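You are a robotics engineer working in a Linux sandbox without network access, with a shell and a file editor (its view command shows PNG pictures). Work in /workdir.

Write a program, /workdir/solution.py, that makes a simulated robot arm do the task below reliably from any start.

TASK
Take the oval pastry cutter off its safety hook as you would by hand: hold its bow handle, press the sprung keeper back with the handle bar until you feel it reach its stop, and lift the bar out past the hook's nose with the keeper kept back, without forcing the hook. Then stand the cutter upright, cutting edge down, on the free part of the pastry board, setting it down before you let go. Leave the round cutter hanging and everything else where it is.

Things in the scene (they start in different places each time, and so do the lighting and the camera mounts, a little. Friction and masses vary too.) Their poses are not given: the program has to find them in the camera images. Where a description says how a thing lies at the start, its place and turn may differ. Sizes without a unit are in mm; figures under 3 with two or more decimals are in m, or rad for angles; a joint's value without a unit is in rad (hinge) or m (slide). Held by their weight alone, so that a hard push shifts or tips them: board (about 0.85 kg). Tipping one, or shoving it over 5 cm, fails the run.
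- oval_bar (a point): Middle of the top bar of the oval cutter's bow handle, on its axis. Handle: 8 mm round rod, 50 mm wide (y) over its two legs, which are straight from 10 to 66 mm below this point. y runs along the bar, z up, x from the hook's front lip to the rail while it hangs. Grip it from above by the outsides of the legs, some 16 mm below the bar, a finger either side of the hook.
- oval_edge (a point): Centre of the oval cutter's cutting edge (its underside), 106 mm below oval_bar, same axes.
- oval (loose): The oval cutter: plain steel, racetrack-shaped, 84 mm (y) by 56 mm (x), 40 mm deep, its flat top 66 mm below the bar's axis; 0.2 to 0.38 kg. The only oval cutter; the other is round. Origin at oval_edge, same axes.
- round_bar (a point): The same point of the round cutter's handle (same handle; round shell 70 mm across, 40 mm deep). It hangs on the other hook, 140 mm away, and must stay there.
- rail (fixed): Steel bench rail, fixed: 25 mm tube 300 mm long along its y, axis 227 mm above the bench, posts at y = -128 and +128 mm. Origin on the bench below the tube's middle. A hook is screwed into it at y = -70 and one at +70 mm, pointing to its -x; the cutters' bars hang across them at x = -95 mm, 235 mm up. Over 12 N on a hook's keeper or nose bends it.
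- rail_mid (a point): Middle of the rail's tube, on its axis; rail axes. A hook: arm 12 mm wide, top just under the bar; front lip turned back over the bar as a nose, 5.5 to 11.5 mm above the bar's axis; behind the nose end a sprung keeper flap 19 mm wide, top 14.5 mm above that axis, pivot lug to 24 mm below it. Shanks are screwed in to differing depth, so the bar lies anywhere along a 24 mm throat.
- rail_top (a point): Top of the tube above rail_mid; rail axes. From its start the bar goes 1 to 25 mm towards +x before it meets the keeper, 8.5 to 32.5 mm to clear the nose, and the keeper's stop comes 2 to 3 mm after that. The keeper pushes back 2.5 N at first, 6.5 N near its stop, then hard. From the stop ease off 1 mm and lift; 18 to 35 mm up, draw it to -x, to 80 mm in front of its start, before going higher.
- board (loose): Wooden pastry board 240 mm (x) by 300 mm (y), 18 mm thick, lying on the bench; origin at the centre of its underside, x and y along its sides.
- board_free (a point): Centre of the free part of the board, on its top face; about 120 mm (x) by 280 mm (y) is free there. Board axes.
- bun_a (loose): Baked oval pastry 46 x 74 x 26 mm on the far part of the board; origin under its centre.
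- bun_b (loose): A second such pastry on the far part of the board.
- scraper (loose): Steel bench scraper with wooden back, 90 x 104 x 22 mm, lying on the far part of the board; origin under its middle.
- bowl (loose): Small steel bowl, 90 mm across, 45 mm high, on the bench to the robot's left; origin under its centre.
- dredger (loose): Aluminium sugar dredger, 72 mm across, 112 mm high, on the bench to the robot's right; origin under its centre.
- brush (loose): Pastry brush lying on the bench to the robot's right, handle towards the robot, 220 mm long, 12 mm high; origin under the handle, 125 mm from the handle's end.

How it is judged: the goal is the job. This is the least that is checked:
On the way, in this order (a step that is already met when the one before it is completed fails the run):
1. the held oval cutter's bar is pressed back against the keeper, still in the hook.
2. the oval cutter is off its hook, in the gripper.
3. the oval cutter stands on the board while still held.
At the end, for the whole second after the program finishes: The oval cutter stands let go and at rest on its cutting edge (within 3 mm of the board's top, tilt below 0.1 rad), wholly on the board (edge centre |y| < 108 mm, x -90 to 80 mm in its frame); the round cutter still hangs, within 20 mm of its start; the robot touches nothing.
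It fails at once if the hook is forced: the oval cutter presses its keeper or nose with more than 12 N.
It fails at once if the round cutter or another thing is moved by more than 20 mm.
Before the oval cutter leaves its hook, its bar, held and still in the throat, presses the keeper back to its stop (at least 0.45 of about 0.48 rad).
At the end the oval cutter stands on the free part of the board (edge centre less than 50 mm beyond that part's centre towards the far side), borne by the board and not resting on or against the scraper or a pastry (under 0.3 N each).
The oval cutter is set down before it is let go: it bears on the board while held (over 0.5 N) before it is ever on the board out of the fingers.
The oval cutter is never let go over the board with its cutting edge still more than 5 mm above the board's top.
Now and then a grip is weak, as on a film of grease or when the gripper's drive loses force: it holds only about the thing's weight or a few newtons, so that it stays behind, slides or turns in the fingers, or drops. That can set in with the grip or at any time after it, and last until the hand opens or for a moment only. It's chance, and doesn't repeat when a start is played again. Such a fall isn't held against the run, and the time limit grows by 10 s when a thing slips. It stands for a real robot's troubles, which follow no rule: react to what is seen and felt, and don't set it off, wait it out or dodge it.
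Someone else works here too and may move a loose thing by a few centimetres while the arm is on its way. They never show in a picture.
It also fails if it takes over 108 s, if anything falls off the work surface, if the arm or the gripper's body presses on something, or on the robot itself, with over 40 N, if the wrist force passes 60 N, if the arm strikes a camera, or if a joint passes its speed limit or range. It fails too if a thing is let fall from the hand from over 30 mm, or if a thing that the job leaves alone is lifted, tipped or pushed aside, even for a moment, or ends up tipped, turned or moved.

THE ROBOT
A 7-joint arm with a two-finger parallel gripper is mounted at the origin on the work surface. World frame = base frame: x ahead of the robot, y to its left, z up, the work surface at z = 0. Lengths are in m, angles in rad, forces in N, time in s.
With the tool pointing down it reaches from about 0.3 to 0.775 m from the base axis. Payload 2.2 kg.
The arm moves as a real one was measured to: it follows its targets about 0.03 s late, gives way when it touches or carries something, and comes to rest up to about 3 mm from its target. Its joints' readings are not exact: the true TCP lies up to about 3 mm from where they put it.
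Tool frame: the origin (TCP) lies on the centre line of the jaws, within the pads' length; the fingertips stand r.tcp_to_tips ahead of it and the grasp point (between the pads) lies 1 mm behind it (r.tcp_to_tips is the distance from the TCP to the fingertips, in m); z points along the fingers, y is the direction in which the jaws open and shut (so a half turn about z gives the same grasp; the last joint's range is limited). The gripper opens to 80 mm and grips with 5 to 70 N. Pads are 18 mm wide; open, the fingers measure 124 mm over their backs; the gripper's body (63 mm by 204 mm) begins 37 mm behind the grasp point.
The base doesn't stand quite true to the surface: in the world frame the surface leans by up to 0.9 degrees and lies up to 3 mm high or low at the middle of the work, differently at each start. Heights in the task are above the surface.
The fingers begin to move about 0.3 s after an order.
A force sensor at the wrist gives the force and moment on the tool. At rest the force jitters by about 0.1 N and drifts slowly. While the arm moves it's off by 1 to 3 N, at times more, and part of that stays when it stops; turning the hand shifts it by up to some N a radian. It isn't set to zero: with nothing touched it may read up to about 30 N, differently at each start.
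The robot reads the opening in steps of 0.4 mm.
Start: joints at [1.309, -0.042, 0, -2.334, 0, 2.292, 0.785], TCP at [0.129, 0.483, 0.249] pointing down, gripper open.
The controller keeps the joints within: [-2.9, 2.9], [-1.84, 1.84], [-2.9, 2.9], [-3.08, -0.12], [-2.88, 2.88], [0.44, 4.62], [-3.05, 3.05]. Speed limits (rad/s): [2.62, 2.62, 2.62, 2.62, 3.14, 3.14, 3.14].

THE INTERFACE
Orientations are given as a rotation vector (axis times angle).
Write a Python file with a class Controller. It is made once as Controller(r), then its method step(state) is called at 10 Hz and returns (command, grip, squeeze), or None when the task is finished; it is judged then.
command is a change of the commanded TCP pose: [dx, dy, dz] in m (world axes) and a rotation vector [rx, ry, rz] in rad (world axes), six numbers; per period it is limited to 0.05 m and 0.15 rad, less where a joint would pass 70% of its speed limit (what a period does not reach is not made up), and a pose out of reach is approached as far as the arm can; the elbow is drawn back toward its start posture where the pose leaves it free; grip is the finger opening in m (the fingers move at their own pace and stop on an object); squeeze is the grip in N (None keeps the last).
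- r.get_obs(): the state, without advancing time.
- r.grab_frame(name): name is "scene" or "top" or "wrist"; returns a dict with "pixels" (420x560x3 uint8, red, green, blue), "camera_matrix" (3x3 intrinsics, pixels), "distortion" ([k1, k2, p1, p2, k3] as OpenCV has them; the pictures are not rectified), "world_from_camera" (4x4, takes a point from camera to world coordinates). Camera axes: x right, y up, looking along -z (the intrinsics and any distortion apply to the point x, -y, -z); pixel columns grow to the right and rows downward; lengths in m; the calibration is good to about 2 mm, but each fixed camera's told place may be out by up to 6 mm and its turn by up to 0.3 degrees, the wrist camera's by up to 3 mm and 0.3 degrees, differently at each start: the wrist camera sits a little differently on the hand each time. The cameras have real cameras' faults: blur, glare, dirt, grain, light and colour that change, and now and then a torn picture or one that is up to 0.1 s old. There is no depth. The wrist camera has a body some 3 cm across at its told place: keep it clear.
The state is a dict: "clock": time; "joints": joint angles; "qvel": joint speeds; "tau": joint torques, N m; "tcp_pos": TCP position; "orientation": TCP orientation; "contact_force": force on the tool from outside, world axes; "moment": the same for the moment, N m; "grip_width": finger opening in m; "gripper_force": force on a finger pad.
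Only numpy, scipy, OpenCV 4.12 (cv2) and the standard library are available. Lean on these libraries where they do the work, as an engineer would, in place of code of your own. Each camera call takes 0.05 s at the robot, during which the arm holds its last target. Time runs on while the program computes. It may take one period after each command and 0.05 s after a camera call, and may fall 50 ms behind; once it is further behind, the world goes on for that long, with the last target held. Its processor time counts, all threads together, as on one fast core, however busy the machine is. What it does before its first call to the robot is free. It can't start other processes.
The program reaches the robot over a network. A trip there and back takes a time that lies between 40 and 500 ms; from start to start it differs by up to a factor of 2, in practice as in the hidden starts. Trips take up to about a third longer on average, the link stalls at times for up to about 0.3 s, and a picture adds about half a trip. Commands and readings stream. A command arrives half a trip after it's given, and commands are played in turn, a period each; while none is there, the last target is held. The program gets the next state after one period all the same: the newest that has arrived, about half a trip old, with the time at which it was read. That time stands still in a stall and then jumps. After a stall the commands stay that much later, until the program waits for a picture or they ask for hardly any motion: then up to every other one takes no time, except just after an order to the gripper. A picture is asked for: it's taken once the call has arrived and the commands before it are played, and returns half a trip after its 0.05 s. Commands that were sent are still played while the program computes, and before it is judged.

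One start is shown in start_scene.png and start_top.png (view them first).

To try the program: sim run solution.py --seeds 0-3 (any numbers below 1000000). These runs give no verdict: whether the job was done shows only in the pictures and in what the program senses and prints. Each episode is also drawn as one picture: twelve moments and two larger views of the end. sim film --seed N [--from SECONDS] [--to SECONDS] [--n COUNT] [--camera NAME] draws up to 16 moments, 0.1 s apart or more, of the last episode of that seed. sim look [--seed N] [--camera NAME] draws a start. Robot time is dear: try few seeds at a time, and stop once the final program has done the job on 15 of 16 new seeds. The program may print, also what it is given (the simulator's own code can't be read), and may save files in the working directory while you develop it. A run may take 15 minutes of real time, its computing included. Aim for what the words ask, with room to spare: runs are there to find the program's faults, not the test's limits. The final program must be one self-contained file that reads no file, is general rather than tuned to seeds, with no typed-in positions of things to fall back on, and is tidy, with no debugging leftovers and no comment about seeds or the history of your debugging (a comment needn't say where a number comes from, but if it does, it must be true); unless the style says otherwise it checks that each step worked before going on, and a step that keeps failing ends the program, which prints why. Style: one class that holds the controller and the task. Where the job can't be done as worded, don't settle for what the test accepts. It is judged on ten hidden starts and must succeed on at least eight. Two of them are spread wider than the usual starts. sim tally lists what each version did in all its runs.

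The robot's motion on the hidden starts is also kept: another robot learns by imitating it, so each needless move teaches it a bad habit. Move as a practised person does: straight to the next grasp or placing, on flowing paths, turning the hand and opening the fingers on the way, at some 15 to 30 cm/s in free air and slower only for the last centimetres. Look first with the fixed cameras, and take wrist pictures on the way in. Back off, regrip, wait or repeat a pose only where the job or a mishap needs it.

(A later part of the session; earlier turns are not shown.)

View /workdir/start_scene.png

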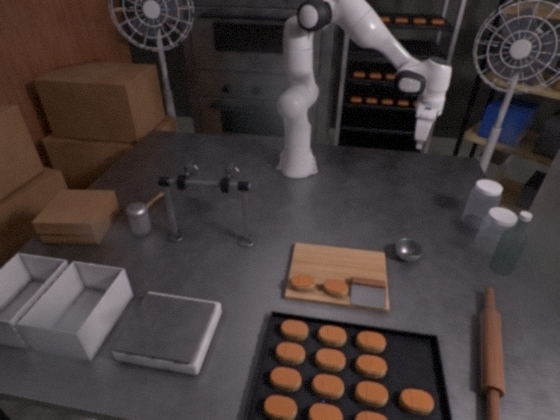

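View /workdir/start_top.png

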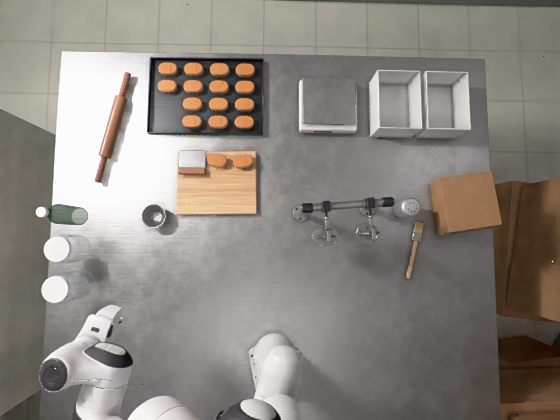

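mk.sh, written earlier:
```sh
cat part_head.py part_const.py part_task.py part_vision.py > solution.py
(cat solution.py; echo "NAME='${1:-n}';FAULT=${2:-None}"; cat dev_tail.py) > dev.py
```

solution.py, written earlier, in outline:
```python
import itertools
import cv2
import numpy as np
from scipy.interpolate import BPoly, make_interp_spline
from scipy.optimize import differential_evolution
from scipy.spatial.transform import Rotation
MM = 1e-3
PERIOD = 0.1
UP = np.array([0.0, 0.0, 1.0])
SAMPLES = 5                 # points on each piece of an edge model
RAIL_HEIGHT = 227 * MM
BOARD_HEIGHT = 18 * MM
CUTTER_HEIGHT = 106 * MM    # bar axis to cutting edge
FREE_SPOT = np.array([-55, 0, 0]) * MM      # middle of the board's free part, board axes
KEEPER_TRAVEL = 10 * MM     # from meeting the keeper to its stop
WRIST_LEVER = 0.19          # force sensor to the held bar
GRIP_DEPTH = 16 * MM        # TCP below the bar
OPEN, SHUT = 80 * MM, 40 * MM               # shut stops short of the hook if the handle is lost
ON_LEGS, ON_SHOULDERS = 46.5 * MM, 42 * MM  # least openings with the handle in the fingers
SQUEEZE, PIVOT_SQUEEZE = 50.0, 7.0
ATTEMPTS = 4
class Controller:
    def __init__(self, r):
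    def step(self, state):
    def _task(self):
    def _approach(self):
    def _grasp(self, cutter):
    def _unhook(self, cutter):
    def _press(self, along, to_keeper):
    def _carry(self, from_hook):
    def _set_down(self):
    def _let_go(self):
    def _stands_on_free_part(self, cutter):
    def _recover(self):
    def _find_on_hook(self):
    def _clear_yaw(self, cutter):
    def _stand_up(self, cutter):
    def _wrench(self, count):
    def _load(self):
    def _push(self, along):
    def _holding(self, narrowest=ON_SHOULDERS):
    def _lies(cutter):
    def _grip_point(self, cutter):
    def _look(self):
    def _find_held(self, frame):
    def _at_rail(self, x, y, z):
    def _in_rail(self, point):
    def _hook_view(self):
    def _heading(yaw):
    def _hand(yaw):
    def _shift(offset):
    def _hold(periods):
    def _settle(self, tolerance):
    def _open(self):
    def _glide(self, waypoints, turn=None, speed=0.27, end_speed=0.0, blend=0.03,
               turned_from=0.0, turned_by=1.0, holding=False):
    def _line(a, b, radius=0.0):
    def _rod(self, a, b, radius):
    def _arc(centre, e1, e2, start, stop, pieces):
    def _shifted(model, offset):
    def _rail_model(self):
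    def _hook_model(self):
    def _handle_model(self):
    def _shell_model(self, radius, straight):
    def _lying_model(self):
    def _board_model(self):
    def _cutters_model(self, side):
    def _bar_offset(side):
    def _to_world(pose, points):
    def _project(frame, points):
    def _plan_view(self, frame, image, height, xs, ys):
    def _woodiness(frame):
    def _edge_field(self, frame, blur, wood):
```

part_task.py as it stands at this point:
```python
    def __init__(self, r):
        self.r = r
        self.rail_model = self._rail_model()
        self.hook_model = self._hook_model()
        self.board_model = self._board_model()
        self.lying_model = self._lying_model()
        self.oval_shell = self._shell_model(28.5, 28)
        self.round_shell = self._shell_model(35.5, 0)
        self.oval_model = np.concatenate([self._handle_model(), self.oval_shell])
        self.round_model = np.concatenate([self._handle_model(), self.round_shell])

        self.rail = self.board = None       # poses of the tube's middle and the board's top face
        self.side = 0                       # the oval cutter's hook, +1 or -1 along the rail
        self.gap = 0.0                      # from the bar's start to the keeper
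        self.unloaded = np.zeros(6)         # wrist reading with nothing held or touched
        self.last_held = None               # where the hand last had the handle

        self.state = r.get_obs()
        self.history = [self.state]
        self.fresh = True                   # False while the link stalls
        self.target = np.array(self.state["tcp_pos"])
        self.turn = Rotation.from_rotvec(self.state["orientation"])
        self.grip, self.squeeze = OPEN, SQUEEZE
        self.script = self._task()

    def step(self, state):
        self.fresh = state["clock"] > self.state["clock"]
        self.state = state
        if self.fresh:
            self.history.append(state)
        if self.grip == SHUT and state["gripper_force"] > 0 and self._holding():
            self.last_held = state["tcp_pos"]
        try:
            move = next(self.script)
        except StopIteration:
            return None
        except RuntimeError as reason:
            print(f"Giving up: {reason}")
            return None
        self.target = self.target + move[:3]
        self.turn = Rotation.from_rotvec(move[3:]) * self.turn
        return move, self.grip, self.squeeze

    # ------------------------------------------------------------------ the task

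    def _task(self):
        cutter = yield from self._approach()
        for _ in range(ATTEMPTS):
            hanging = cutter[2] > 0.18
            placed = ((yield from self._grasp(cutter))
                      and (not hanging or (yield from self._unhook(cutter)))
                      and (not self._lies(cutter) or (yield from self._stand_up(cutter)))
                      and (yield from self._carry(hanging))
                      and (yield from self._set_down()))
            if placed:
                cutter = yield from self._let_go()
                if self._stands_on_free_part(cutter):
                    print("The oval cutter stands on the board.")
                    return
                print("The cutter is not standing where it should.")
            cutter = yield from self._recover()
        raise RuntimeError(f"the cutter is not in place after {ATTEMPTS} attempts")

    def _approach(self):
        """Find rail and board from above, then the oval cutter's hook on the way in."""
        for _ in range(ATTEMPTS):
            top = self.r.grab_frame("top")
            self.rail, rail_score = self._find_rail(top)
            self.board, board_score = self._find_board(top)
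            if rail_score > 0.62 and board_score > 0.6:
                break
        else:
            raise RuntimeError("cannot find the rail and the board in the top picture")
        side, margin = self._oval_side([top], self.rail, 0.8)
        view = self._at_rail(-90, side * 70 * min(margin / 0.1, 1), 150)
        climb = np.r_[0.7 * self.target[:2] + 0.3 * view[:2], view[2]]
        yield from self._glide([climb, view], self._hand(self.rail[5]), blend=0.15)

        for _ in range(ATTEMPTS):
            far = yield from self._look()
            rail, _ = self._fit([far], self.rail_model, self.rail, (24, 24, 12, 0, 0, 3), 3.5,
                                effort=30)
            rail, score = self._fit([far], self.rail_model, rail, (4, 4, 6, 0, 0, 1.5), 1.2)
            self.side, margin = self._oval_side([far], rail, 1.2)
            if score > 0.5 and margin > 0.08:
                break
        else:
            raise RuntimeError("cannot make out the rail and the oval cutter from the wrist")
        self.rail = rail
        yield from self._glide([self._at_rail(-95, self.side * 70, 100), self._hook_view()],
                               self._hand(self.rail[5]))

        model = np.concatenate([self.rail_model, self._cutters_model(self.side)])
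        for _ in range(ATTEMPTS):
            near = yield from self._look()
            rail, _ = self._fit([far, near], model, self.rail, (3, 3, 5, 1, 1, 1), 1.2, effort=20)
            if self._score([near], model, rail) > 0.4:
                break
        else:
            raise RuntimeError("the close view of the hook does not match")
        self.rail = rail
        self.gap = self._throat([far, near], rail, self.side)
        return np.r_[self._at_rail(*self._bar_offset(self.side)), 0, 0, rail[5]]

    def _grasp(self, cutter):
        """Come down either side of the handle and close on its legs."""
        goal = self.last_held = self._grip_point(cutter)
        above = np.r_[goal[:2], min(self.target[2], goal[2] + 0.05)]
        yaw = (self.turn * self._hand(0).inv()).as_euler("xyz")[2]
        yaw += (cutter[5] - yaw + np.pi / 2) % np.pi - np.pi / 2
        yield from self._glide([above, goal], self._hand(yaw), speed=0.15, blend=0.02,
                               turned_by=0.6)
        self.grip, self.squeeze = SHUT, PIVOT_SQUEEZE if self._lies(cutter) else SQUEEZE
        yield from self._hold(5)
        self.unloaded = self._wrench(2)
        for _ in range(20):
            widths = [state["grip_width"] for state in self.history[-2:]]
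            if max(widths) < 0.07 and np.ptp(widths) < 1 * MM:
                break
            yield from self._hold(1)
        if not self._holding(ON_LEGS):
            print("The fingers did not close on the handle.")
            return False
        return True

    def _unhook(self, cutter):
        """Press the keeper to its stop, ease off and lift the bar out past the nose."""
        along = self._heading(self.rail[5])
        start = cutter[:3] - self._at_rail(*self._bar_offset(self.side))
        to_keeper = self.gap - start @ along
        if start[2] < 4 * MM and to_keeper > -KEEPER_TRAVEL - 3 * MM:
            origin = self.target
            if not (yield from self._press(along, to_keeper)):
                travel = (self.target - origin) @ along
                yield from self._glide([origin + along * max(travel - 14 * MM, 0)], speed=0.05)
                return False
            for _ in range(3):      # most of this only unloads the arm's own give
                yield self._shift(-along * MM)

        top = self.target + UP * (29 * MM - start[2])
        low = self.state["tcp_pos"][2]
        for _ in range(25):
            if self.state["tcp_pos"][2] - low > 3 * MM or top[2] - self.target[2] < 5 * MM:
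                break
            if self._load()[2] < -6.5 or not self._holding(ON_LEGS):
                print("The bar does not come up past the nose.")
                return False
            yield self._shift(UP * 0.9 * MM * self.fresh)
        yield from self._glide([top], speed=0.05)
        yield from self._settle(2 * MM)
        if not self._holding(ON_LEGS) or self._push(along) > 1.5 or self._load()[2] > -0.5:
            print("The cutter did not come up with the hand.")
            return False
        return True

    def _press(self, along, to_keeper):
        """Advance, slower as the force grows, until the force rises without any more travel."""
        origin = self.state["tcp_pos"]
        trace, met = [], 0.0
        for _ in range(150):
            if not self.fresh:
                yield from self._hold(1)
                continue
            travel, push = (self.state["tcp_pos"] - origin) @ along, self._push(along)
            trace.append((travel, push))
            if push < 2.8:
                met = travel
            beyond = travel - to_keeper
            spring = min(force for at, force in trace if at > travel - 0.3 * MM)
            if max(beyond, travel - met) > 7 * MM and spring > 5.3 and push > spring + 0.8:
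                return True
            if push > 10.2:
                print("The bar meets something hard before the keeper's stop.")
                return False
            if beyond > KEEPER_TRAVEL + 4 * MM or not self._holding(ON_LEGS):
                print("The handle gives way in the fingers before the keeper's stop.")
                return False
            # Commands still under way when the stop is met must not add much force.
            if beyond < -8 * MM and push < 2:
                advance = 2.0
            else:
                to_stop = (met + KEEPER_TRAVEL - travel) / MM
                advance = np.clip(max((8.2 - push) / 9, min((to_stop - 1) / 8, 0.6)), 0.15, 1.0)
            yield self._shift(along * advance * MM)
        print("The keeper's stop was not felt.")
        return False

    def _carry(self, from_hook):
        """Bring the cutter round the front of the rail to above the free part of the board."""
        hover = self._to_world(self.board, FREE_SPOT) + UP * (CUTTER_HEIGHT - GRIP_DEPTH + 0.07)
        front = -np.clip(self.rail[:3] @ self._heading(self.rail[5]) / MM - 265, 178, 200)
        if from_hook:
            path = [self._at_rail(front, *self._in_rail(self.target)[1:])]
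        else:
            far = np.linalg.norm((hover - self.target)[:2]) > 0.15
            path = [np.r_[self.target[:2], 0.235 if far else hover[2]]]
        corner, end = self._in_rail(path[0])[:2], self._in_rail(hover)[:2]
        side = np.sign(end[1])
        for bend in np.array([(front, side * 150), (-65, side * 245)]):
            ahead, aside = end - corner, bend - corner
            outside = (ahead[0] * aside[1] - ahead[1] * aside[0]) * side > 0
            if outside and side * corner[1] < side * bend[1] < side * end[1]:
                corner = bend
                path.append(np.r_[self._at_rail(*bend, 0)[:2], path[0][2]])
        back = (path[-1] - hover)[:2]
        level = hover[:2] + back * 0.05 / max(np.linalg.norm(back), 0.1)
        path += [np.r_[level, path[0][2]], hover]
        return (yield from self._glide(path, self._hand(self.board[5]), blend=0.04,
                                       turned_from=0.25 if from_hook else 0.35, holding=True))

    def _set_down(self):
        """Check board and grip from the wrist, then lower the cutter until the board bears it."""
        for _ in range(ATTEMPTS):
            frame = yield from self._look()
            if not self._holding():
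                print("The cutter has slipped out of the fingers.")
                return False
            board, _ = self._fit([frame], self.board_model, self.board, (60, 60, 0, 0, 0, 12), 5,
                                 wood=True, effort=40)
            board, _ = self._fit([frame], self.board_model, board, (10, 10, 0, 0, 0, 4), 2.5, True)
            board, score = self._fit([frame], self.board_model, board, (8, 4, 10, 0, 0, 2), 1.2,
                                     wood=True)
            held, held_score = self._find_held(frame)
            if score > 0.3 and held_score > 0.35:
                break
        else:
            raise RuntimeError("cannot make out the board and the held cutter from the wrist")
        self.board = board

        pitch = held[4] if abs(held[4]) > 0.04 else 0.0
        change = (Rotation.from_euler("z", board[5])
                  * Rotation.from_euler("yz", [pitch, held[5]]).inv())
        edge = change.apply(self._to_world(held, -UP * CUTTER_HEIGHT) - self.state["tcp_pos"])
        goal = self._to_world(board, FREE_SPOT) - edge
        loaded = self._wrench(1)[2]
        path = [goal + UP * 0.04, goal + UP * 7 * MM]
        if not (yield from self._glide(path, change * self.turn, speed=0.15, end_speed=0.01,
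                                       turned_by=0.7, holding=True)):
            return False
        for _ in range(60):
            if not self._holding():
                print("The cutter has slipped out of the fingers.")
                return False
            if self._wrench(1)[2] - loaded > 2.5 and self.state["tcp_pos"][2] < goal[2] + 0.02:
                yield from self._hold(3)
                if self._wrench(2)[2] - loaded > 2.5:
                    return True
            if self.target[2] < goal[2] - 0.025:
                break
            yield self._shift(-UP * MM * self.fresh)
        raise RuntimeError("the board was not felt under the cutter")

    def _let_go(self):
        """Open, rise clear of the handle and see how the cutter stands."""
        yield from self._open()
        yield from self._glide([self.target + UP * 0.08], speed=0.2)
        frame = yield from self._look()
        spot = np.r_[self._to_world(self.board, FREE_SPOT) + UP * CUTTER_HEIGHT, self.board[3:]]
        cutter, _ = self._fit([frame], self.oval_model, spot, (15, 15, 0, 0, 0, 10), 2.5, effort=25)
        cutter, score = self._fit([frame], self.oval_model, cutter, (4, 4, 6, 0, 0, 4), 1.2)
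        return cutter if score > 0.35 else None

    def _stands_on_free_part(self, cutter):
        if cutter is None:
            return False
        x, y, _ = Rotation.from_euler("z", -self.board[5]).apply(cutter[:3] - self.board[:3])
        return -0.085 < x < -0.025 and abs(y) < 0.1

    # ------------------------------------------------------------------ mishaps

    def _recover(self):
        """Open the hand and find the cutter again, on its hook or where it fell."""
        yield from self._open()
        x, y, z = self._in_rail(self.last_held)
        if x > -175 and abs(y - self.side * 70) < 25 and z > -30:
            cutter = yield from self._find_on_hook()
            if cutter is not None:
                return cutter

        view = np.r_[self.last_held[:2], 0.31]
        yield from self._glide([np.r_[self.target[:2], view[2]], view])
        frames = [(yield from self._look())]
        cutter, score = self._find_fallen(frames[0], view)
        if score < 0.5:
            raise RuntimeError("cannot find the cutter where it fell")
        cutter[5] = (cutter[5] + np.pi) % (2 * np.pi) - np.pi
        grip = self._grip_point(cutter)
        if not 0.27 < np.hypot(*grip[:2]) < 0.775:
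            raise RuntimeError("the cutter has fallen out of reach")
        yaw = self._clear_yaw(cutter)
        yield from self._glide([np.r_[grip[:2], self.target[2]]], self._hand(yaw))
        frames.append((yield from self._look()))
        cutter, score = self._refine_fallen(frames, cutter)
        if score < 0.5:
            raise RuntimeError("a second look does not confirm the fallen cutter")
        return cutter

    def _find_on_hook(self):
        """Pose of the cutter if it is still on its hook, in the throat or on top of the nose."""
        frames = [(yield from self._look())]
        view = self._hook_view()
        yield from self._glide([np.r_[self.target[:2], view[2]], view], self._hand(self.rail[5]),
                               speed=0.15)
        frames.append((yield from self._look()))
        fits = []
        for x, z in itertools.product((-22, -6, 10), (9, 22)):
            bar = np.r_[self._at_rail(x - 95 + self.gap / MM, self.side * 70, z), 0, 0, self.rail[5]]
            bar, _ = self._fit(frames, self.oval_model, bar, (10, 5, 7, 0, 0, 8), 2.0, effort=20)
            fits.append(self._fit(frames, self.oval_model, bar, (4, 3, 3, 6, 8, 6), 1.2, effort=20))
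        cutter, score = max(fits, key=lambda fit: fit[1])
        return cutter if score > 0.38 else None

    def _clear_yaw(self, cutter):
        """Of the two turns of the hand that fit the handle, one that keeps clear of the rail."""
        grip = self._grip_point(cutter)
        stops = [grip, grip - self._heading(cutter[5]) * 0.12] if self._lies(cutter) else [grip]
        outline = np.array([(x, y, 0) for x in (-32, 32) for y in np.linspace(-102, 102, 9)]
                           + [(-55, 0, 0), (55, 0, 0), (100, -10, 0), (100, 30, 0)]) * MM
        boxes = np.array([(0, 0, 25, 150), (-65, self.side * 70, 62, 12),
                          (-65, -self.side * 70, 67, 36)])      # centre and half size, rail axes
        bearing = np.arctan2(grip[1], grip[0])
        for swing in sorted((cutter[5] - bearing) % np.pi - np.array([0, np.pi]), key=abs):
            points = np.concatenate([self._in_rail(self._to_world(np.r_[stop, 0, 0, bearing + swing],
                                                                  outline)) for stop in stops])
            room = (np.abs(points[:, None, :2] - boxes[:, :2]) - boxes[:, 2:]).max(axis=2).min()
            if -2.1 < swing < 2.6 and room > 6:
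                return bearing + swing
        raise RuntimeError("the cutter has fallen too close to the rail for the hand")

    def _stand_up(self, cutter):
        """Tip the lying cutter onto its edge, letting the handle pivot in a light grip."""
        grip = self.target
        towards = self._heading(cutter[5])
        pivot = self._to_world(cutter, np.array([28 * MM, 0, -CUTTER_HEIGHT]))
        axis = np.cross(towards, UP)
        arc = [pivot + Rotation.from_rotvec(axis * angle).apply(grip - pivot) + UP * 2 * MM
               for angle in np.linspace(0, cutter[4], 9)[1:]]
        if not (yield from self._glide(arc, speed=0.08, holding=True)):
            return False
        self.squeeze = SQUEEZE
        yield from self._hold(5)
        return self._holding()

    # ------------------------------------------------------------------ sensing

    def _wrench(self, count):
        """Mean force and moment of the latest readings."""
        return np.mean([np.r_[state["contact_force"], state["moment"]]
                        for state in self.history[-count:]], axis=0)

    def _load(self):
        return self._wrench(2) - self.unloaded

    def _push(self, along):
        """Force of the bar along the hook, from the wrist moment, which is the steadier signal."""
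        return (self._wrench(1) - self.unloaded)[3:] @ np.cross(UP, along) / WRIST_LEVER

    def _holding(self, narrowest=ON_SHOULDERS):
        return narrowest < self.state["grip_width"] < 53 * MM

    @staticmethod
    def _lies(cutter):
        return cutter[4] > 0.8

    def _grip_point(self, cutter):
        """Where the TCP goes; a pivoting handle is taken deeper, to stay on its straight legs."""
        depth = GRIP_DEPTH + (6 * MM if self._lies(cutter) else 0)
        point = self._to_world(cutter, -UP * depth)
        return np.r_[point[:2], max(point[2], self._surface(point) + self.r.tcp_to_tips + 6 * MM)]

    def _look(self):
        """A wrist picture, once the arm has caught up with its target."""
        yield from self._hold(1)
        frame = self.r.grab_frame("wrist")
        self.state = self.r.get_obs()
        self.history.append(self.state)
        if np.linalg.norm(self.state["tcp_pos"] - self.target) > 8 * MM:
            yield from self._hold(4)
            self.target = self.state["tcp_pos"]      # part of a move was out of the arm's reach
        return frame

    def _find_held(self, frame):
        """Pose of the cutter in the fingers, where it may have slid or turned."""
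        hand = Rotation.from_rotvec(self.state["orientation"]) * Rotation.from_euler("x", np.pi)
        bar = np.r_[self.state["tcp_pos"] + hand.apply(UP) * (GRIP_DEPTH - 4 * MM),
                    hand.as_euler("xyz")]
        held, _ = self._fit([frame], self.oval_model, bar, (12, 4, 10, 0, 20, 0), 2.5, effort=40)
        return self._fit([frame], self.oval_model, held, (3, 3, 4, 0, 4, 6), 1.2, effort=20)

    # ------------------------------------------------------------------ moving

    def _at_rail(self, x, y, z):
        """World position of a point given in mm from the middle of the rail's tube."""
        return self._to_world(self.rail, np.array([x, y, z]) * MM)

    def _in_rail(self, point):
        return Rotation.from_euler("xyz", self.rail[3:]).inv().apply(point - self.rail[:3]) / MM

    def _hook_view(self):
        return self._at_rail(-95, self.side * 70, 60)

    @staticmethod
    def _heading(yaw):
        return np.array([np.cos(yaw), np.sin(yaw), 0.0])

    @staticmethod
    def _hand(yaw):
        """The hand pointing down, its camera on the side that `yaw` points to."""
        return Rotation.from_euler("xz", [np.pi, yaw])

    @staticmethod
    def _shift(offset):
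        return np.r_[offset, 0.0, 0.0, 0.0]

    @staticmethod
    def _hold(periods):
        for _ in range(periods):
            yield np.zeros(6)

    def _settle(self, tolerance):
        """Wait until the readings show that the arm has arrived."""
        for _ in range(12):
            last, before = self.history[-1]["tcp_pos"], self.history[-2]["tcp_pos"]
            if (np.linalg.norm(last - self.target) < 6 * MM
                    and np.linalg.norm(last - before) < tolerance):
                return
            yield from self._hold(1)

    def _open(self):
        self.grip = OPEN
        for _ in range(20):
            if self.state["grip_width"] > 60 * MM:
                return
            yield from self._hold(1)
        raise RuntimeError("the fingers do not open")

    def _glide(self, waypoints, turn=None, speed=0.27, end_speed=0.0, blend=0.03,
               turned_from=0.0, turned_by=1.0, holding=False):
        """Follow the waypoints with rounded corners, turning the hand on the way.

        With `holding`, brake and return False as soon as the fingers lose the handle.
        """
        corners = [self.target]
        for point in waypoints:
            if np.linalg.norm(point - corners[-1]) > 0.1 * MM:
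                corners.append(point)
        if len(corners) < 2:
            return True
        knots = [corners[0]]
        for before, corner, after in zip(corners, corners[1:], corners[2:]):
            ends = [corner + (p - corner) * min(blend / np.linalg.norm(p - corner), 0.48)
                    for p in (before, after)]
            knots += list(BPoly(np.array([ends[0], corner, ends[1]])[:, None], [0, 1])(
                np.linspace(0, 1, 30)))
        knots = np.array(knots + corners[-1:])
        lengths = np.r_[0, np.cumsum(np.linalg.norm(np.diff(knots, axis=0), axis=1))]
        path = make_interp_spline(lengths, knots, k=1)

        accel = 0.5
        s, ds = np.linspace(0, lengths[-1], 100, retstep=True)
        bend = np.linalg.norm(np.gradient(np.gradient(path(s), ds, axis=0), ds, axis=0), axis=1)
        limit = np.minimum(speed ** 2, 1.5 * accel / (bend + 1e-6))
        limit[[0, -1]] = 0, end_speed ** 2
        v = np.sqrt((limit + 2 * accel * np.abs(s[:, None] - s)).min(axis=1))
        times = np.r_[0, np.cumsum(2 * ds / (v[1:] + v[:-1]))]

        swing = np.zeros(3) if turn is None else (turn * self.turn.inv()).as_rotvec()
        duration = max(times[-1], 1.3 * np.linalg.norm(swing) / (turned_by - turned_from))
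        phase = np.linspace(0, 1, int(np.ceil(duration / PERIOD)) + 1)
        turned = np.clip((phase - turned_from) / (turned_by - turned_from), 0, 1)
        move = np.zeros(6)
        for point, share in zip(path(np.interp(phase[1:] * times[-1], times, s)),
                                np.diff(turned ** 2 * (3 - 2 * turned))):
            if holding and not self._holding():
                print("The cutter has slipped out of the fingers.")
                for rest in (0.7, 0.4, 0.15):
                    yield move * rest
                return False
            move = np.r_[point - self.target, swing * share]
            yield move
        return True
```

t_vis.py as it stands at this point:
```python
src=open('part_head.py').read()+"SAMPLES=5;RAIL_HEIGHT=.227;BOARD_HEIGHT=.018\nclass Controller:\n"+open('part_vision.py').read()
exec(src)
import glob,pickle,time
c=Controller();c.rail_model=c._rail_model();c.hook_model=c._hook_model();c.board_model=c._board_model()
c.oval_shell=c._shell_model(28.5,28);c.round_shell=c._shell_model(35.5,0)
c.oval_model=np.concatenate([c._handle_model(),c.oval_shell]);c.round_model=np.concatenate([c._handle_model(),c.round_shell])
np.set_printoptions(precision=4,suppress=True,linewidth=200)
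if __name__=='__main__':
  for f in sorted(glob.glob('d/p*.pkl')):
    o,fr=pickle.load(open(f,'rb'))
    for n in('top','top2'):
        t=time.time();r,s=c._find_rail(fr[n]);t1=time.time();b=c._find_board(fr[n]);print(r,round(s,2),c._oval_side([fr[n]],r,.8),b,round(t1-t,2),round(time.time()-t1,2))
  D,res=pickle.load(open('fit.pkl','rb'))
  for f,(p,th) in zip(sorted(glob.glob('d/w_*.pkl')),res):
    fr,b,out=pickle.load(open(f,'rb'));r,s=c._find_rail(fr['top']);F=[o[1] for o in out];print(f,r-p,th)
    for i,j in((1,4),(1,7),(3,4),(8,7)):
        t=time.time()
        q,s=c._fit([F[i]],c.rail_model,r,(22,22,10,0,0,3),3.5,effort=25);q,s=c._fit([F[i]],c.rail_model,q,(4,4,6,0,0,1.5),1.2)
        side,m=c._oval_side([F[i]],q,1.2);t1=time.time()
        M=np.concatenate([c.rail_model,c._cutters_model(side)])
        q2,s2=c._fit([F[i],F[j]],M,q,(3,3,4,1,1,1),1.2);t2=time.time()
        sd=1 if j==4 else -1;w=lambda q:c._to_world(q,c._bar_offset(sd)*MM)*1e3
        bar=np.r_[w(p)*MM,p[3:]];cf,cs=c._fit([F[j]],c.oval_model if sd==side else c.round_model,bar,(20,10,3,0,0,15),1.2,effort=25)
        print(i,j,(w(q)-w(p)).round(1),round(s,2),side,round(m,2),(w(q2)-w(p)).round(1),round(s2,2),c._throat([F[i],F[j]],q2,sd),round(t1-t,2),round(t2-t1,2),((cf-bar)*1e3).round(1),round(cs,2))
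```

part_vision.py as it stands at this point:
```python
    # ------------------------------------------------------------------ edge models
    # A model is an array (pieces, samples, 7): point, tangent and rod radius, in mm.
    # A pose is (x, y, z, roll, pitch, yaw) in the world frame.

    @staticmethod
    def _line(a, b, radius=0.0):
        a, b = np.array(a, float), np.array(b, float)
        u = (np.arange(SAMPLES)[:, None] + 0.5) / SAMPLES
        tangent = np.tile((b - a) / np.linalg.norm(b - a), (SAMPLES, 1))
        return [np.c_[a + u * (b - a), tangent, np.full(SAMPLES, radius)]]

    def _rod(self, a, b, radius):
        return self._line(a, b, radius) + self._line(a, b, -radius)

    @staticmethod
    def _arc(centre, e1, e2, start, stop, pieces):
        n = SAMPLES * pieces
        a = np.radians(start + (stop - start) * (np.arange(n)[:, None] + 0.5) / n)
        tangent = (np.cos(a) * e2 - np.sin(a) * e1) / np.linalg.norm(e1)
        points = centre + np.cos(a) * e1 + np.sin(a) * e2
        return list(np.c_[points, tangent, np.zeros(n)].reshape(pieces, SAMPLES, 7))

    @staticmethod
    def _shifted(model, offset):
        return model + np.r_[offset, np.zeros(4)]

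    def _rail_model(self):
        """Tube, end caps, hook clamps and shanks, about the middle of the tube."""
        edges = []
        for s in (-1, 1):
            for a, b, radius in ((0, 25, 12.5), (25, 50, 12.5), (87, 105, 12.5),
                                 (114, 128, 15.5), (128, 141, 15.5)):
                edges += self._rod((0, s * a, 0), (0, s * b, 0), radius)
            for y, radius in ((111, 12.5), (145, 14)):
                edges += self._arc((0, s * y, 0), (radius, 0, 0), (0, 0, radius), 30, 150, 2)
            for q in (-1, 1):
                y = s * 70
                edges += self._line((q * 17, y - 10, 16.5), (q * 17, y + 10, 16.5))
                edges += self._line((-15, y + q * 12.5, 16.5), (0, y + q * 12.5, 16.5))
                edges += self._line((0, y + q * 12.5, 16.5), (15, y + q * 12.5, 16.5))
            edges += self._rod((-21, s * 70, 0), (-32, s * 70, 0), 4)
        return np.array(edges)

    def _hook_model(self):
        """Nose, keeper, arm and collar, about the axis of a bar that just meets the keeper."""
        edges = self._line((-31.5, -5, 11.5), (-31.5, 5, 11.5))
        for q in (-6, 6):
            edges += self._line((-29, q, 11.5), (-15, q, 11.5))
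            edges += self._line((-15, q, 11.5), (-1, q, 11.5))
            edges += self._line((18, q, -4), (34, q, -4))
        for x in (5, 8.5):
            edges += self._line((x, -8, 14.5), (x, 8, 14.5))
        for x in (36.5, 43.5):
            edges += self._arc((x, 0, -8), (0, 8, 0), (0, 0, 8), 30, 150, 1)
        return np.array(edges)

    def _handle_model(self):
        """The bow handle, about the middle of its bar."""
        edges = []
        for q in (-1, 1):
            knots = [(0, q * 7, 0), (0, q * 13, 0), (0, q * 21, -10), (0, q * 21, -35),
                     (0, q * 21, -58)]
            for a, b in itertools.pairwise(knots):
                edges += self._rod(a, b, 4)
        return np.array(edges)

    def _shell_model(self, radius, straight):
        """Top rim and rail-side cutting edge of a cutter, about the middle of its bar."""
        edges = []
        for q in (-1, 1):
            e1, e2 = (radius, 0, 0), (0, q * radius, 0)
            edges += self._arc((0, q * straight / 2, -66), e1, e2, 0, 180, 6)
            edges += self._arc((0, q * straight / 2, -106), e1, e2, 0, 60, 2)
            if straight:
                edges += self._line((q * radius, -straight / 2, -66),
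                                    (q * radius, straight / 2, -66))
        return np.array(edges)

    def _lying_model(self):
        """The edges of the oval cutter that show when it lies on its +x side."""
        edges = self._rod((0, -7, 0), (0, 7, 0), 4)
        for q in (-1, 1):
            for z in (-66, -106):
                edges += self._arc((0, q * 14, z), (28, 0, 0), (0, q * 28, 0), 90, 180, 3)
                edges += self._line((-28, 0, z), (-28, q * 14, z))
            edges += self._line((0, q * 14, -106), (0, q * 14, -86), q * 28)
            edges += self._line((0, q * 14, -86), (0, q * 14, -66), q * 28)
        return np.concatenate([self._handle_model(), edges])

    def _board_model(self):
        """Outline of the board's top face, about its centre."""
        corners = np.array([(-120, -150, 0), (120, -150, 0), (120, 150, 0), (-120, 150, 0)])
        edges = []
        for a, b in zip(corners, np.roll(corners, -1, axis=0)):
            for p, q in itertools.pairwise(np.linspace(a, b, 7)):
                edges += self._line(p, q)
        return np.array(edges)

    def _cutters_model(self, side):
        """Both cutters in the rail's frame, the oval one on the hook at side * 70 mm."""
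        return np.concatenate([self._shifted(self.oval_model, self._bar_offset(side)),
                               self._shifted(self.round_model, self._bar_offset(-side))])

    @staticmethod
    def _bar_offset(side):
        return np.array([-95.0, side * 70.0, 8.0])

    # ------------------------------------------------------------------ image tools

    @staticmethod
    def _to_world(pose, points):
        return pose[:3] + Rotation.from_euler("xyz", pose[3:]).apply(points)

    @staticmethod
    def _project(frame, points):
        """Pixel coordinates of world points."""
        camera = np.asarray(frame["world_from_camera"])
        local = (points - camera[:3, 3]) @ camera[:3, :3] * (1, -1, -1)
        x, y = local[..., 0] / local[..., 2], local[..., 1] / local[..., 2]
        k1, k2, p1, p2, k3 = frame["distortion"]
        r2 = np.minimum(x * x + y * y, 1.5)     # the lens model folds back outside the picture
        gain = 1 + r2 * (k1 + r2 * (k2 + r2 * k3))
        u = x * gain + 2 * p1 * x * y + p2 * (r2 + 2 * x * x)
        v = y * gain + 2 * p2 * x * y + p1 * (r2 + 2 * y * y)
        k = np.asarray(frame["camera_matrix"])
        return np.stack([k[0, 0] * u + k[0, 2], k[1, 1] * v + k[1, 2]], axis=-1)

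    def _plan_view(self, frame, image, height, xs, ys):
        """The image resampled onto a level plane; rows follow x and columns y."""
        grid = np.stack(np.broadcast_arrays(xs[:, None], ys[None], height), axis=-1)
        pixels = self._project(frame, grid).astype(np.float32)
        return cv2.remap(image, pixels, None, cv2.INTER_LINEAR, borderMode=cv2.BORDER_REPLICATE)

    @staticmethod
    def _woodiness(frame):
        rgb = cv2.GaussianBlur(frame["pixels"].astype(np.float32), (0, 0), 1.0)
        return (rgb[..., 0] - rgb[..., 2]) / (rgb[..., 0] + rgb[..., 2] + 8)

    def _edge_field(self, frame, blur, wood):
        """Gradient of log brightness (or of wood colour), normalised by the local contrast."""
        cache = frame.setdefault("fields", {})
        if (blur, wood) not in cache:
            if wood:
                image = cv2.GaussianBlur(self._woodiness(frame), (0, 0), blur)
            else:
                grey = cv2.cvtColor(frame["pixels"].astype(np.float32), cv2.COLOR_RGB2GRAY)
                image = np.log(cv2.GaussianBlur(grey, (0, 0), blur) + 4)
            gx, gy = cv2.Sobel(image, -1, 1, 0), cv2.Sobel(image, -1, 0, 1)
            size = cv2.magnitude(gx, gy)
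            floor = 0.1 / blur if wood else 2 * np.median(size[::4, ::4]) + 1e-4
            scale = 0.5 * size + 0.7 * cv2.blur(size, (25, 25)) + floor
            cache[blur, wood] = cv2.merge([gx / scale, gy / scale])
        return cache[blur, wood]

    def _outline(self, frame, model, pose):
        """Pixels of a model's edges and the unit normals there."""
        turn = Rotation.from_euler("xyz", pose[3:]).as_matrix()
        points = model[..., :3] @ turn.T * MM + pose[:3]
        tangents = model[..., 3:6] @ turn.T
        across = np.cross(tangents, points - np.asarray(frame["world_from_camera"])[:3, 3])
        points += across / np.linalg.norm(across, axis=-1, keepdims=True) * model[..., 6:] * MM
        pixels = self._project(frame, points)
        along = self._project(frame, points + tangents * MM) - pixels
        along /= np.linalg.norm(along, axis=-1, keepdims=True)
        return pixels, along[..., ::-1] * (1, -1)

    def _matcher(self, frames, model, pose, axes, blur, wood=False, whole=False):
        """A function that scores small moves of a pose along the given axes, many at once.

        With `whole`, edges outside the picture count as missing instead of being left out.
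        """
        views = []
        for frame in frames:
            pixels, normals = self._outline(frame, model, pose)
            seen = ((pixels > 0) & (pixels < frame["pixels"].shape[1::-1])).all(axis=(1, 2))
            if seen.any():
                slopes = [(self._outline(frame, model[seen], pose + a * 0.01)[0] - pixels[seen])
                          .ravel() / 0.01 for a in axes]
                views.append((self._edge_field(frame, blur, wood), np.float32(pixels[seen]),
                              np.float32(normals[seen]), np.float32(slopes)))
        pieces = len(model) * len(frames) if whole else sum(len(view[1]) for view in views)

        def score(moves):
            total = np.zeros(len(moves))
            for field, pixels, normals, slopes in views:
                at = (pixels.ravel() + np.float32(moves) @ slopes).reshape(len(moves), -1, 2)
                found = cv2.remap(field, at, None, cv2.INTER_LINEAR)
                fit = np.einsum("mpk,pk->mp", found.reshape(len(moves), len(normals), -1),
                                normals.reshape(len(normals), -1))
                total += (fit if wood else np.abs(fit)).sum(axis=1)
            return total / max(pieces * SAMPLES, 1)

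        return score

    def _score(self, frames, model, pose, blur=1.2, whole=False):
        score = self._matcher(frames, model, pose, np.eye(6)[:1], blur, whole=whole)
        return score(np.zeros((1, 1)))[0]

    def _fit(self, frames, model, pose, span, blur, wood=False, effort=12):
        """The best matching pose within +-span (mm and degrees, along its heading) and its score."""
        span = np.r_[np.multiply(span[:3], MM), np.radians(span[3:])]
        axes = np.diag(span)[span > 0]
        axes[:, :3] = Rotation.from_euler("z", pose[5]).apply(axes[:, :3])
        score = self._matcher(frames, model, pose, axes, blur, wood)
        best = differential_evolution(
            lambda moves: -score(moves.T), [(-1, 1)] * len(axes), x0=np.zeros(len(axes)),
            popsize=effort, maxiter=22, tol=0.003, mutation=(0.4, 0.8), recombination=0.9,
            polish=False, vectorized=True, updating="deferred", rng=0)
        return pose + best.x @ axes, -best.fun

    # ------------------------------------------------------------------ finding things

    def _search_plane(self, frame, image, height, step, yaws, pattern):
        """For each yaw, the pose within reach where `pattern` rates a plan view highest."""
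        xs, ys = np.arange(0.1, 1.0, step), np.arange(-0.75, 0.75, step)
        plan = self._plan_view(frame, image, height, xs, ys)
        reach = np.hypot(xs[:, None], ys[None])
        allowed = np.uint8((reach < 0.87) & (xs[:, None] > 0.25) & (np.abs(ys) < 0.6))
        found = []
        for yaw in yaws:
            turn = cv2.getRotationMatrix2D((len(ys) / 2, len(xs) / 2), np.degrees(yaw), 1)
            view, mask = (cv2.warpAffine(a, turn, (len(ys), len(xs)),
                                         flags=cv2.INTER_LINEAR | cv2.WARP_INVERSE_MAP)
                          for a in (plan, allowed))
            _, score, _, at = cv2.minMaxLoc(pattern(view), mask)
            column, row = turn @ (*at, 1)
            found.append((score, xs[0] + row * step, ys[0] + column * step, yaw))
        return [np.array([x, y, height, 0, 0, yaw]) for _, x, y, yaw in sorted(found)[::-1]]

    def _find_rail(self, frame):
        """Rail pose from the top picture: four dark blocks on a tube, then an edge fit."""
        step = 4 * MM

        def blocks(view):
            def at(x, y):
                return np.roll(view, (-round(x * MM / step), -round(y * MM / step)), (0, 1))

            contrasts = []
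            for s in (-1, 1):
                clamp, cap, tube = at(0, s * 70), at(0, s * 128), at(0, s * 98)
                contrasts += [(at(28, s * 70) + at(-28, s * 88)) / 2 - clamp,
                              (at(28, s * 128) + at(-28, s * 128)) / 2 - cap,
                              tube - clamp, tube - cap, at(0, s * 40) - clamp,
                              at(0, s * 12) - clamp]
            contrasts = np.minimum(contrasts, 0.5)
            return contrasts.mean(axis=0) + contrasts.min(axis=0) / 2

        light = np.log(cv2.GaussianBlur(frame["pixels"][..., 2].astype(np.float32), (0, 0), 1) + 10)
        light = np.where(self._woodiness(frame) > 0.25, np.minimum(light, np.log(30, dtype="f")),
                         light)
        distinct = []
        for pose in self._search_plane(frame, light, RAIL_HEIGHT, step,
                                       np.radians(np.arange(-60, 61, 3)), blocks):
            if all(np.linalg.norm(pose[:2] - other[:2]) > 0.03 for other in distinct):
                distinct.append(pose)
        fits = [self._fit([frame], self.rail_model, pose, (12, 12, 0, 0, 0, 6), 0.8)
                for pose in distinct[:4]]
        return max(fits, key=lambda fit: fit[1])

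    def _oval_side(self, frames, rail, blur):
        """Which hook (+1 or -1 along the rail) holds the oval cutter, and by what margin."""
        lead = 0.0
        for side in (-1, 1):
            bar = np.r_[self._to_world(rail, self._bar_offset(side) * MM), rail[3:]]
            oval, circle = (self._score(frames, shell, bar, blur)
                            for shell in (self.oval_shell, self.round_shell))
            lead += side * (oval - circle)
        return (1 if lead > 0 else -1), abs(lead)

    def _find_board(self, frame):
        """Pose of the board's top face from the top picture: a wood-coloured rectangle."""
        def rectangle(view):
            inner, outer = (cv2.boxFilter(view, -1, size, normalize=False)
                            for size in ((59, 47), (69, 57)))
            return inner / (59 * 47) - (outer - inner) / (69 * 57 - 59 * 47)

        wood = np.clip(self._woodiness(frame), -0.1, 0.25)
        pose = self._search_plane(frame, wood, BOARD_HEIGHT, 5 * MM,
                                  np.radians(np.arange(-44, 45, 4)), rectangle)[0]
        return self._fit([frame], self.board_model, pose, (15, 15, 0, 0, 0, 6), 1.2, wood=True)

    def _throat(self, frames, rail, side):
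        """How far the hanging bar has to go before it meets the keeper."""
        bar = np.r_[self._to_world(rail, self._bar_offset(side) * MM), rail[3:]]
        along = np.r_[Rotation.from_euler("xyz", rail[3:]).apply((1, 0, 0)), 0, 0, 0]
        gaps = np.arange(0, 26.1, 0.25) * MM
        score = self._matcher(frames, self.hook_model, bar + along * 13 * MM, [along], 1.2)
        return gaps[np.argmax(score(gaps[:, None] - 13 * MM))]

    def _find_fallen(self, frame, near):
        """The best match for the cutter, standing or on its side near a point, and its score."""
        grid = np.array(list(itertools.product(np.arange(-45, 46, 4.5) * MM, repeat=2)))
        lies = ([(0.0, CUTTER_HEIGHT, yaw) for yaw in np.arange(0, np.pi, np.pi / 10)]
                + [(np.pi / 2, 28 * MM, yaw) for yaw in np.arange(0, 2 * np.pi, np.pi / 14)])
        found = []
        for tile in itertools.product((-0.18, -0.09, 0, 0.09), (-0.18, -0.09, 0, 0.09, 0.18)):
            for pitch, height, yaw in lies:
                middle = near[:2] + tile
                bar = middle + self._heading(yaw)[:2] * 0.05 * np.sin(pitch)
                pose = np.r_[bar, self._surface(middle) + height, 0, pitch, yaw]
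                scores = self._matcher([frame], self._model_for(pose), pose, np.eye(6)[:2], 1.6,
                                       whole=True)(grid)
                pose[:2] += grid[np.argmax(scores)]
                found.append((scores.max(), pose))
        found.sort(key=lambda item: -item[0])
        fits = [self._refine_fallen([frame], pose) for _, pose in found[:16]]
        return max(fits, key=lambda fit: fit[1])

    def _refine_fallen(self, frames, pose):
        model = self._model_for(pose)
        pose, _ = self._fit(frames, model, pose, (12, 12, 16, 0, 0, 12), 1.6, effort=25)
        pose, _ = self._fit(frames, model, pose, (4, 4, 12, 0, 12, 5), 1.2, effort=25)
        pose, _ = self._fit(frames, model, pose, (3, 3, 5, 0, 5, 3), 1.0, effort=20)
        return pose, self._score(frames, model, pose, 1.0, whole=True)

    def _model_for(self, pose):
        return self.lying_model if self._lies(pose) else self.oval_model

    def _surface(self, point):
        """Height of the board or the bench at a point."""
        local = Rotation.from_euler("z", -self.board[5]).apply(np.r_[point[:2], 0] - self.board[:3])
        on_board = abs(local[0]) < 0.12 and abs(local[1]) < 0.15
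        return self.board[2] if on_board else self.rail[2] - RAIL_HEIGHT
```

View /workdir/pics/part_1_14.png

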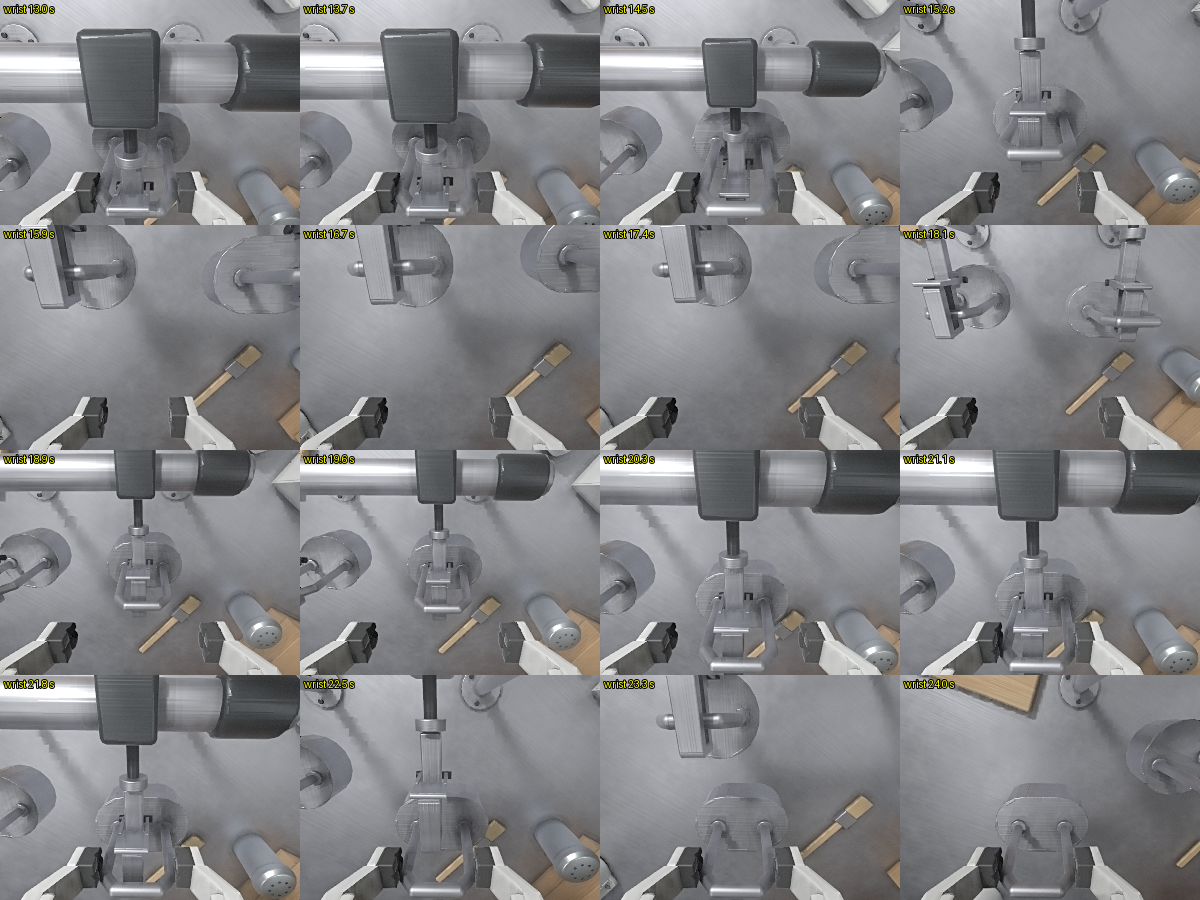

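```bash
cd /workdir; python3 - <<'E'
s=open('part_task.py').read()
def rep(a,b):
    global s
    assert a in s,a
    s=s.replace(a,b)
a=s.index("    def _find_on_hook"); b=s.index("    def _clear_yaw")
s=s[:a]+s[b:]
rep('''            cutter = yield from self._find_on_hook()
            if cutter is not None:
                return cutter
''','''            view = self._hook_view()
            yield from self._glide([np.r_[self.target[:2], view[2]], view],
                                   self._hand(self.rail[5]), speed=0.15)
            previous = None
            for _ in range(2 * ATTEMPTS):       # two looks must agree, as it may still be rolling
                cutter, score = self._find_on_hook((yield from self._look()))
                if score < 0.4 and previous is None and _ > 0:
                    break
                if score >= 0.4 and previous is not None and (
                        np.linalg.norm(cutter[:3] - previous[:3]) < 2 * MM):
                    return cutter
                previous = cutter if score >= 0.4 else None
''')
rep('''            previous = None
            for _ in range(2 * ATTEMPTS):       # two looks must agree, as it may still be rolling
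                cutter, score = self._find_on_hook((yield from self._look()))
                if score < 0.4 and previous is None and _ > 0:
                    break
                if score >= 0.4 and previous is not None and (
                        np.linalg.norm(cutter[:3] - previous[:3]) < 2 * MM):
                    return cutter
                previous = cutter if score >= 0.4 else None
''','''            cutter, score = self._find_on_hook((yield from self._look()))
            for _ in range(2 * ATTEMPTS):       # two looks must agree, as it may still be swinging
                before, score_before = cutter, score
                cutter, score = self._find_on_hook((yield from self._look()))
                if max(score, score_before) < 0.42:
                    break
                if np.linalg.norm(cutter[:3] - before[:3]) < 2 * MM:
                    return cutter
''')
rep('''        if not self._holding(ON_LEGS) or self._push(along) > 1.5 or self._load()[2] > -0.5:''','''        if not self._holding(ON_LEGS) or self._push(along) > 1.5:''')
rep('''            if beyond > KEEPER_TRAVEL + 4 * MM or not self._holding(ON_LEGS):''','''            slack = len(trace) > 2 and self.state["gripper_force"] < 0.3 * SQUEEZE
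            if beyond > KEEPER_TRAVEL + 4 * MM or slack or not self._holding(ON_LEGS):''')
rep("if outside and side * corner[1] < side * bend[1] < side * end[1]:","if outside and side * aside[1] > 0 and aside @ ahead < ahead @ ahead:")
rep('''        goal = self._to_world(board, FREE_SPOT) - edge
''','''        sag = self.target - self.state["tcp_pos"]
        goal = self._to_world(board, FREE_SPOT) - edge + sag
''')
a=s.index("        frame = yield from self._look()\n        spot"); b=s.index("    # ------------------------------------------------------------------ mishaps")
s=s[:a]+'''        spot = np.r_[self._to_world(self.board, FREE_SPOT) + UP * CUTTER_HEIGHT, self.board[3:]]
        for _ in range(ATTEMPTS):
            frames = [(yield from self._look())]
            cutter, _ = self._fit(frames, self.oval_model, spot, (20, 20, 0, 0, 0, 12), 2.5,
                                  effort=30)
            _, score = self._fit(frames, self.oval_model, cutter, (4, 4, 6, 0, 0, 4), 1.2)
            if score > 0.45:
                return True
        print("The cutter is not standing where it was set down.")
        return False

'''+s[b:]
rep('''"""Open, rise clear of the handle and see how the cutter stands."""''','''"""Open, rise clear of the handle and see that the cutter stands where it was put."""''')
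a=s.index("                      and (yield from self._set_down()))"); b=s.index("            cutter = yield from self._recover()")
s=s[:a]+'''                      and (yield from self._set_down())
                      and (yield from self._let_go()))
            if placed:
                print("The oval cutter stands on the board.")
                return
'''+s[b:]
rep("np.cumsum(np.linalg.norm(np.diff(knots, axis=0), axis=1))]","np.cumsum(np.linalg.norm(np.diff(knots, axis=0), axis=1) + 1e-9)]")
a=s.index("            board, _ = self._fit([frame], self.board_model, self.board"); b=s.index("            held, held_score")
s=s[:a]+"            board, score = self._refine_board(frame)\n"+s[b:]
rep("score > 0.3 and held_score","score > 0.5 and held_score")
a=s.index("    def _find_held"); b=s.index("    # ------------------------------------------------------------------ moving")
held=s[a:b]; s=s[:a]+s[b:]
open('part_task.py','w').write(s)
s=open('part_vision.py').read()
rep("    def _throat(",'''    def _refine_board(self, frame):
        """Pose of the board from the wrist; it may have been moved since it was last seen."""
        fits = []
        for x, y in itertools.product((-0.03, 0.03), repeat=2):
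            board = self.board + (x, y, 0, 0, 0, 0)
            for span, blur in (((36, 36, 0, 0, 0, 14), 5), ((10, 10, 0, 0, 0, 5), 2.5),
                               ((8, 4, 10, 0, 0, 2), 1.2)):
                board, score = self._fit([frame], self.board_model, board, span, blur, wood=True)
            fits.append((board, score))
        return max(fits, key=lambda fit: fit[1])

    def _throat(''')
rep("    def _find_fallen(",held+'''    def _find_on_hook(self, frame):
        """The best match for the cutter somewhere on its hook, and its score."""
        # Bar from the keeper along the hook, above the tube's axis, and the play of both:
        # in the throat, behind the keeper, on top of the nose, pinched at the nose's end.
        places = [(-18, 8, 8, 0), (-5, 8, 7, 0), (22, 8, 11, 0), (-22, 23.5, 9, 0),
                  (-5, 23.5, 9, 0), (8, 15, 1.5, 5)]
        fits = []
        for x, z, x_play, z_play in places:
            bar = np.r_[self._at_rail(x - 95 + self.gap / MM, self.side * 70, z), 0, 0, self.rail[5]]
            for span, blur in (((x_play, 5, z_play, 0, 18, 8), 2.0), ((3, 2, 0, 5, 4, 6), 1.2)):
                bar, score = self._fit([frame], self.oval_model, bar, span, blur, effort=25)
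            fits.append((bar, score))
        return max(fits, key=lambda fit: fit[1])

    def _find_fallen(''')
open('part_vision.py','w').write(s)
s=open('part_const.py').read()
rep("46.5 * MM","47.5 * MM")
open('part_const.py','w').write(s)
E
sh mk.sh; cat > t3.py <<'E'
from solution import *
import pickle,sys,time,glob
np.set_printoptions(precision=3,suppress=True,linewidth=200)
class R:
    tcp_to_tips=.008
    def get_obs(s): return dict(tcp_pos=np.zeros(3),orientation=np.zeros(3),clock=0)
c=Controller(R());rng=np.random.default_rng(1)
for f in sorted(glob.glob('d/hook_*.pkl')+glob.glob('d/n_*.pkl')+glob.glob('d/drop2*.pkl')):
    log,fr,c.rail,c.gap,fits,B=pickle.load(open(f,'rb'))
    c.side=np.sign(c._in_rail([l for l in log if l[0]=='press'][0][1])[1])
    W=[x for x in fr if x[1]=='wrist']
    x=[x for x in W if x[0]=='recover'][-1] if 'hook' in f else W[1]
    p,s=c._find_on_hook(x[2]);print(f,c._in_rail(p[:3]).round(1),p[3:5],round(s,2),'gap',c.gap)
    x=[x for x in W if x[0]=='set_down'][-1];E=[];t=time.time()
    for k in range(8):
        a=rng.uniform(0,7);c.board=B+[.05*np.cos(a),.05*np.sin(a),rng.uniform(-.006,.006),0,0,rng.uniform(-.15,.15)];b,s=c._refine_board(x[2]);E.append(np.r_[(b-B)[:3]*1e3,s])
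    print('    board err',np.abs(E).max(0),np.min(E,0)[3].round(2),(time.time()-t)/8)
E
OMP_NUM_THREADS=1 python3 t3.py
```

```text
d/drop2_584_241.pkl [-95.4 -69.9   8.1] [-0.001  0.003] 0.62 gap 0.0105
    board err [0.194 0.098 0.232 0.919] 0.92 0.13699159026145935
d/drop2_610_135.pkl [-94.9  70.4   8. ] [-0.017 -0.011] 0.56 gap 0.0095
    board err [0.103 0.103 0.083 0.969] 0.97 0.14009547233581543
d/drop2_675_195.pkl [-95.4  70.3   8. ] [-0.004  0.015] 0.61 gap 0.019
    board err [0.201 0.084 0.199 0.972] 0.97 0.12870702147483826
d/drop2_680_-230.pkl [-94.9  70.8   8.1] [-0.006  0.015] 0.67 gap 0.01225
    board err [0.231 0.119 0.152 0.921] 0.87 0.13342046737670898
d/hook_511_152.pkl [-63.5  73.5   7.9] [-0.019 -0.02 ] 0.51 gap 0.018000000000000002
    board err [0.334 0.249 0.414 0.917] 0.92 0.13350459933280945
d/hook_579_-43.pkl [-72.3 -72.5   8. ] [0.006 0.091] 0.65 gap 0.0225
    board err [0.326 0.053 0.23  0.879] 0.86 0.13456442952156067
d/hook_608_-143.pkl [-74.9 -70.2   7.9] [0.004 0.022] 0.62 gap 0.0185
    board err [39.367  5.427  0.174  0.961] 0.91 0.13282844424247742
d/hook_639_-119.pkl [-100.   -72.1   23.5] [-0.01  -0.121] 0.53 gap 0.0145
    board err [0.181 0.208 0.133 0.95 ] 0.95 0.12974125146865845
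d/n_473_-108.pkl [-95.1 -70.1   8. ] [-0.    -0.007] 0.66 gap 0.00275
    board err [0.147 0.134 0.153 0.952] 0.95 0.14013910293579102
d/n_545_326.pkl [-94.9  68.9   8. ] [0.012 0.02 ] 0.54 gap 0.02125
    board err [32.33   4.053  0.295  0.976] 0.82 0.13393527269363403
d/n_652_-214.pkl [-94.8 -69.8   8. ] [ 0.012 -0.003] 0.55 gap 0.021500000000000002
    board err [45.323  9.189  0.734  0.9  ] 0.89 0.1304880678653717
d/n_687_58.pkl [-95.3  69.8   8.1] [0.004 0.015] 0.7 gap 0.00175
    board err [44.506  2.654  0.19   0.892] 0.69 0.13098058104515076
```

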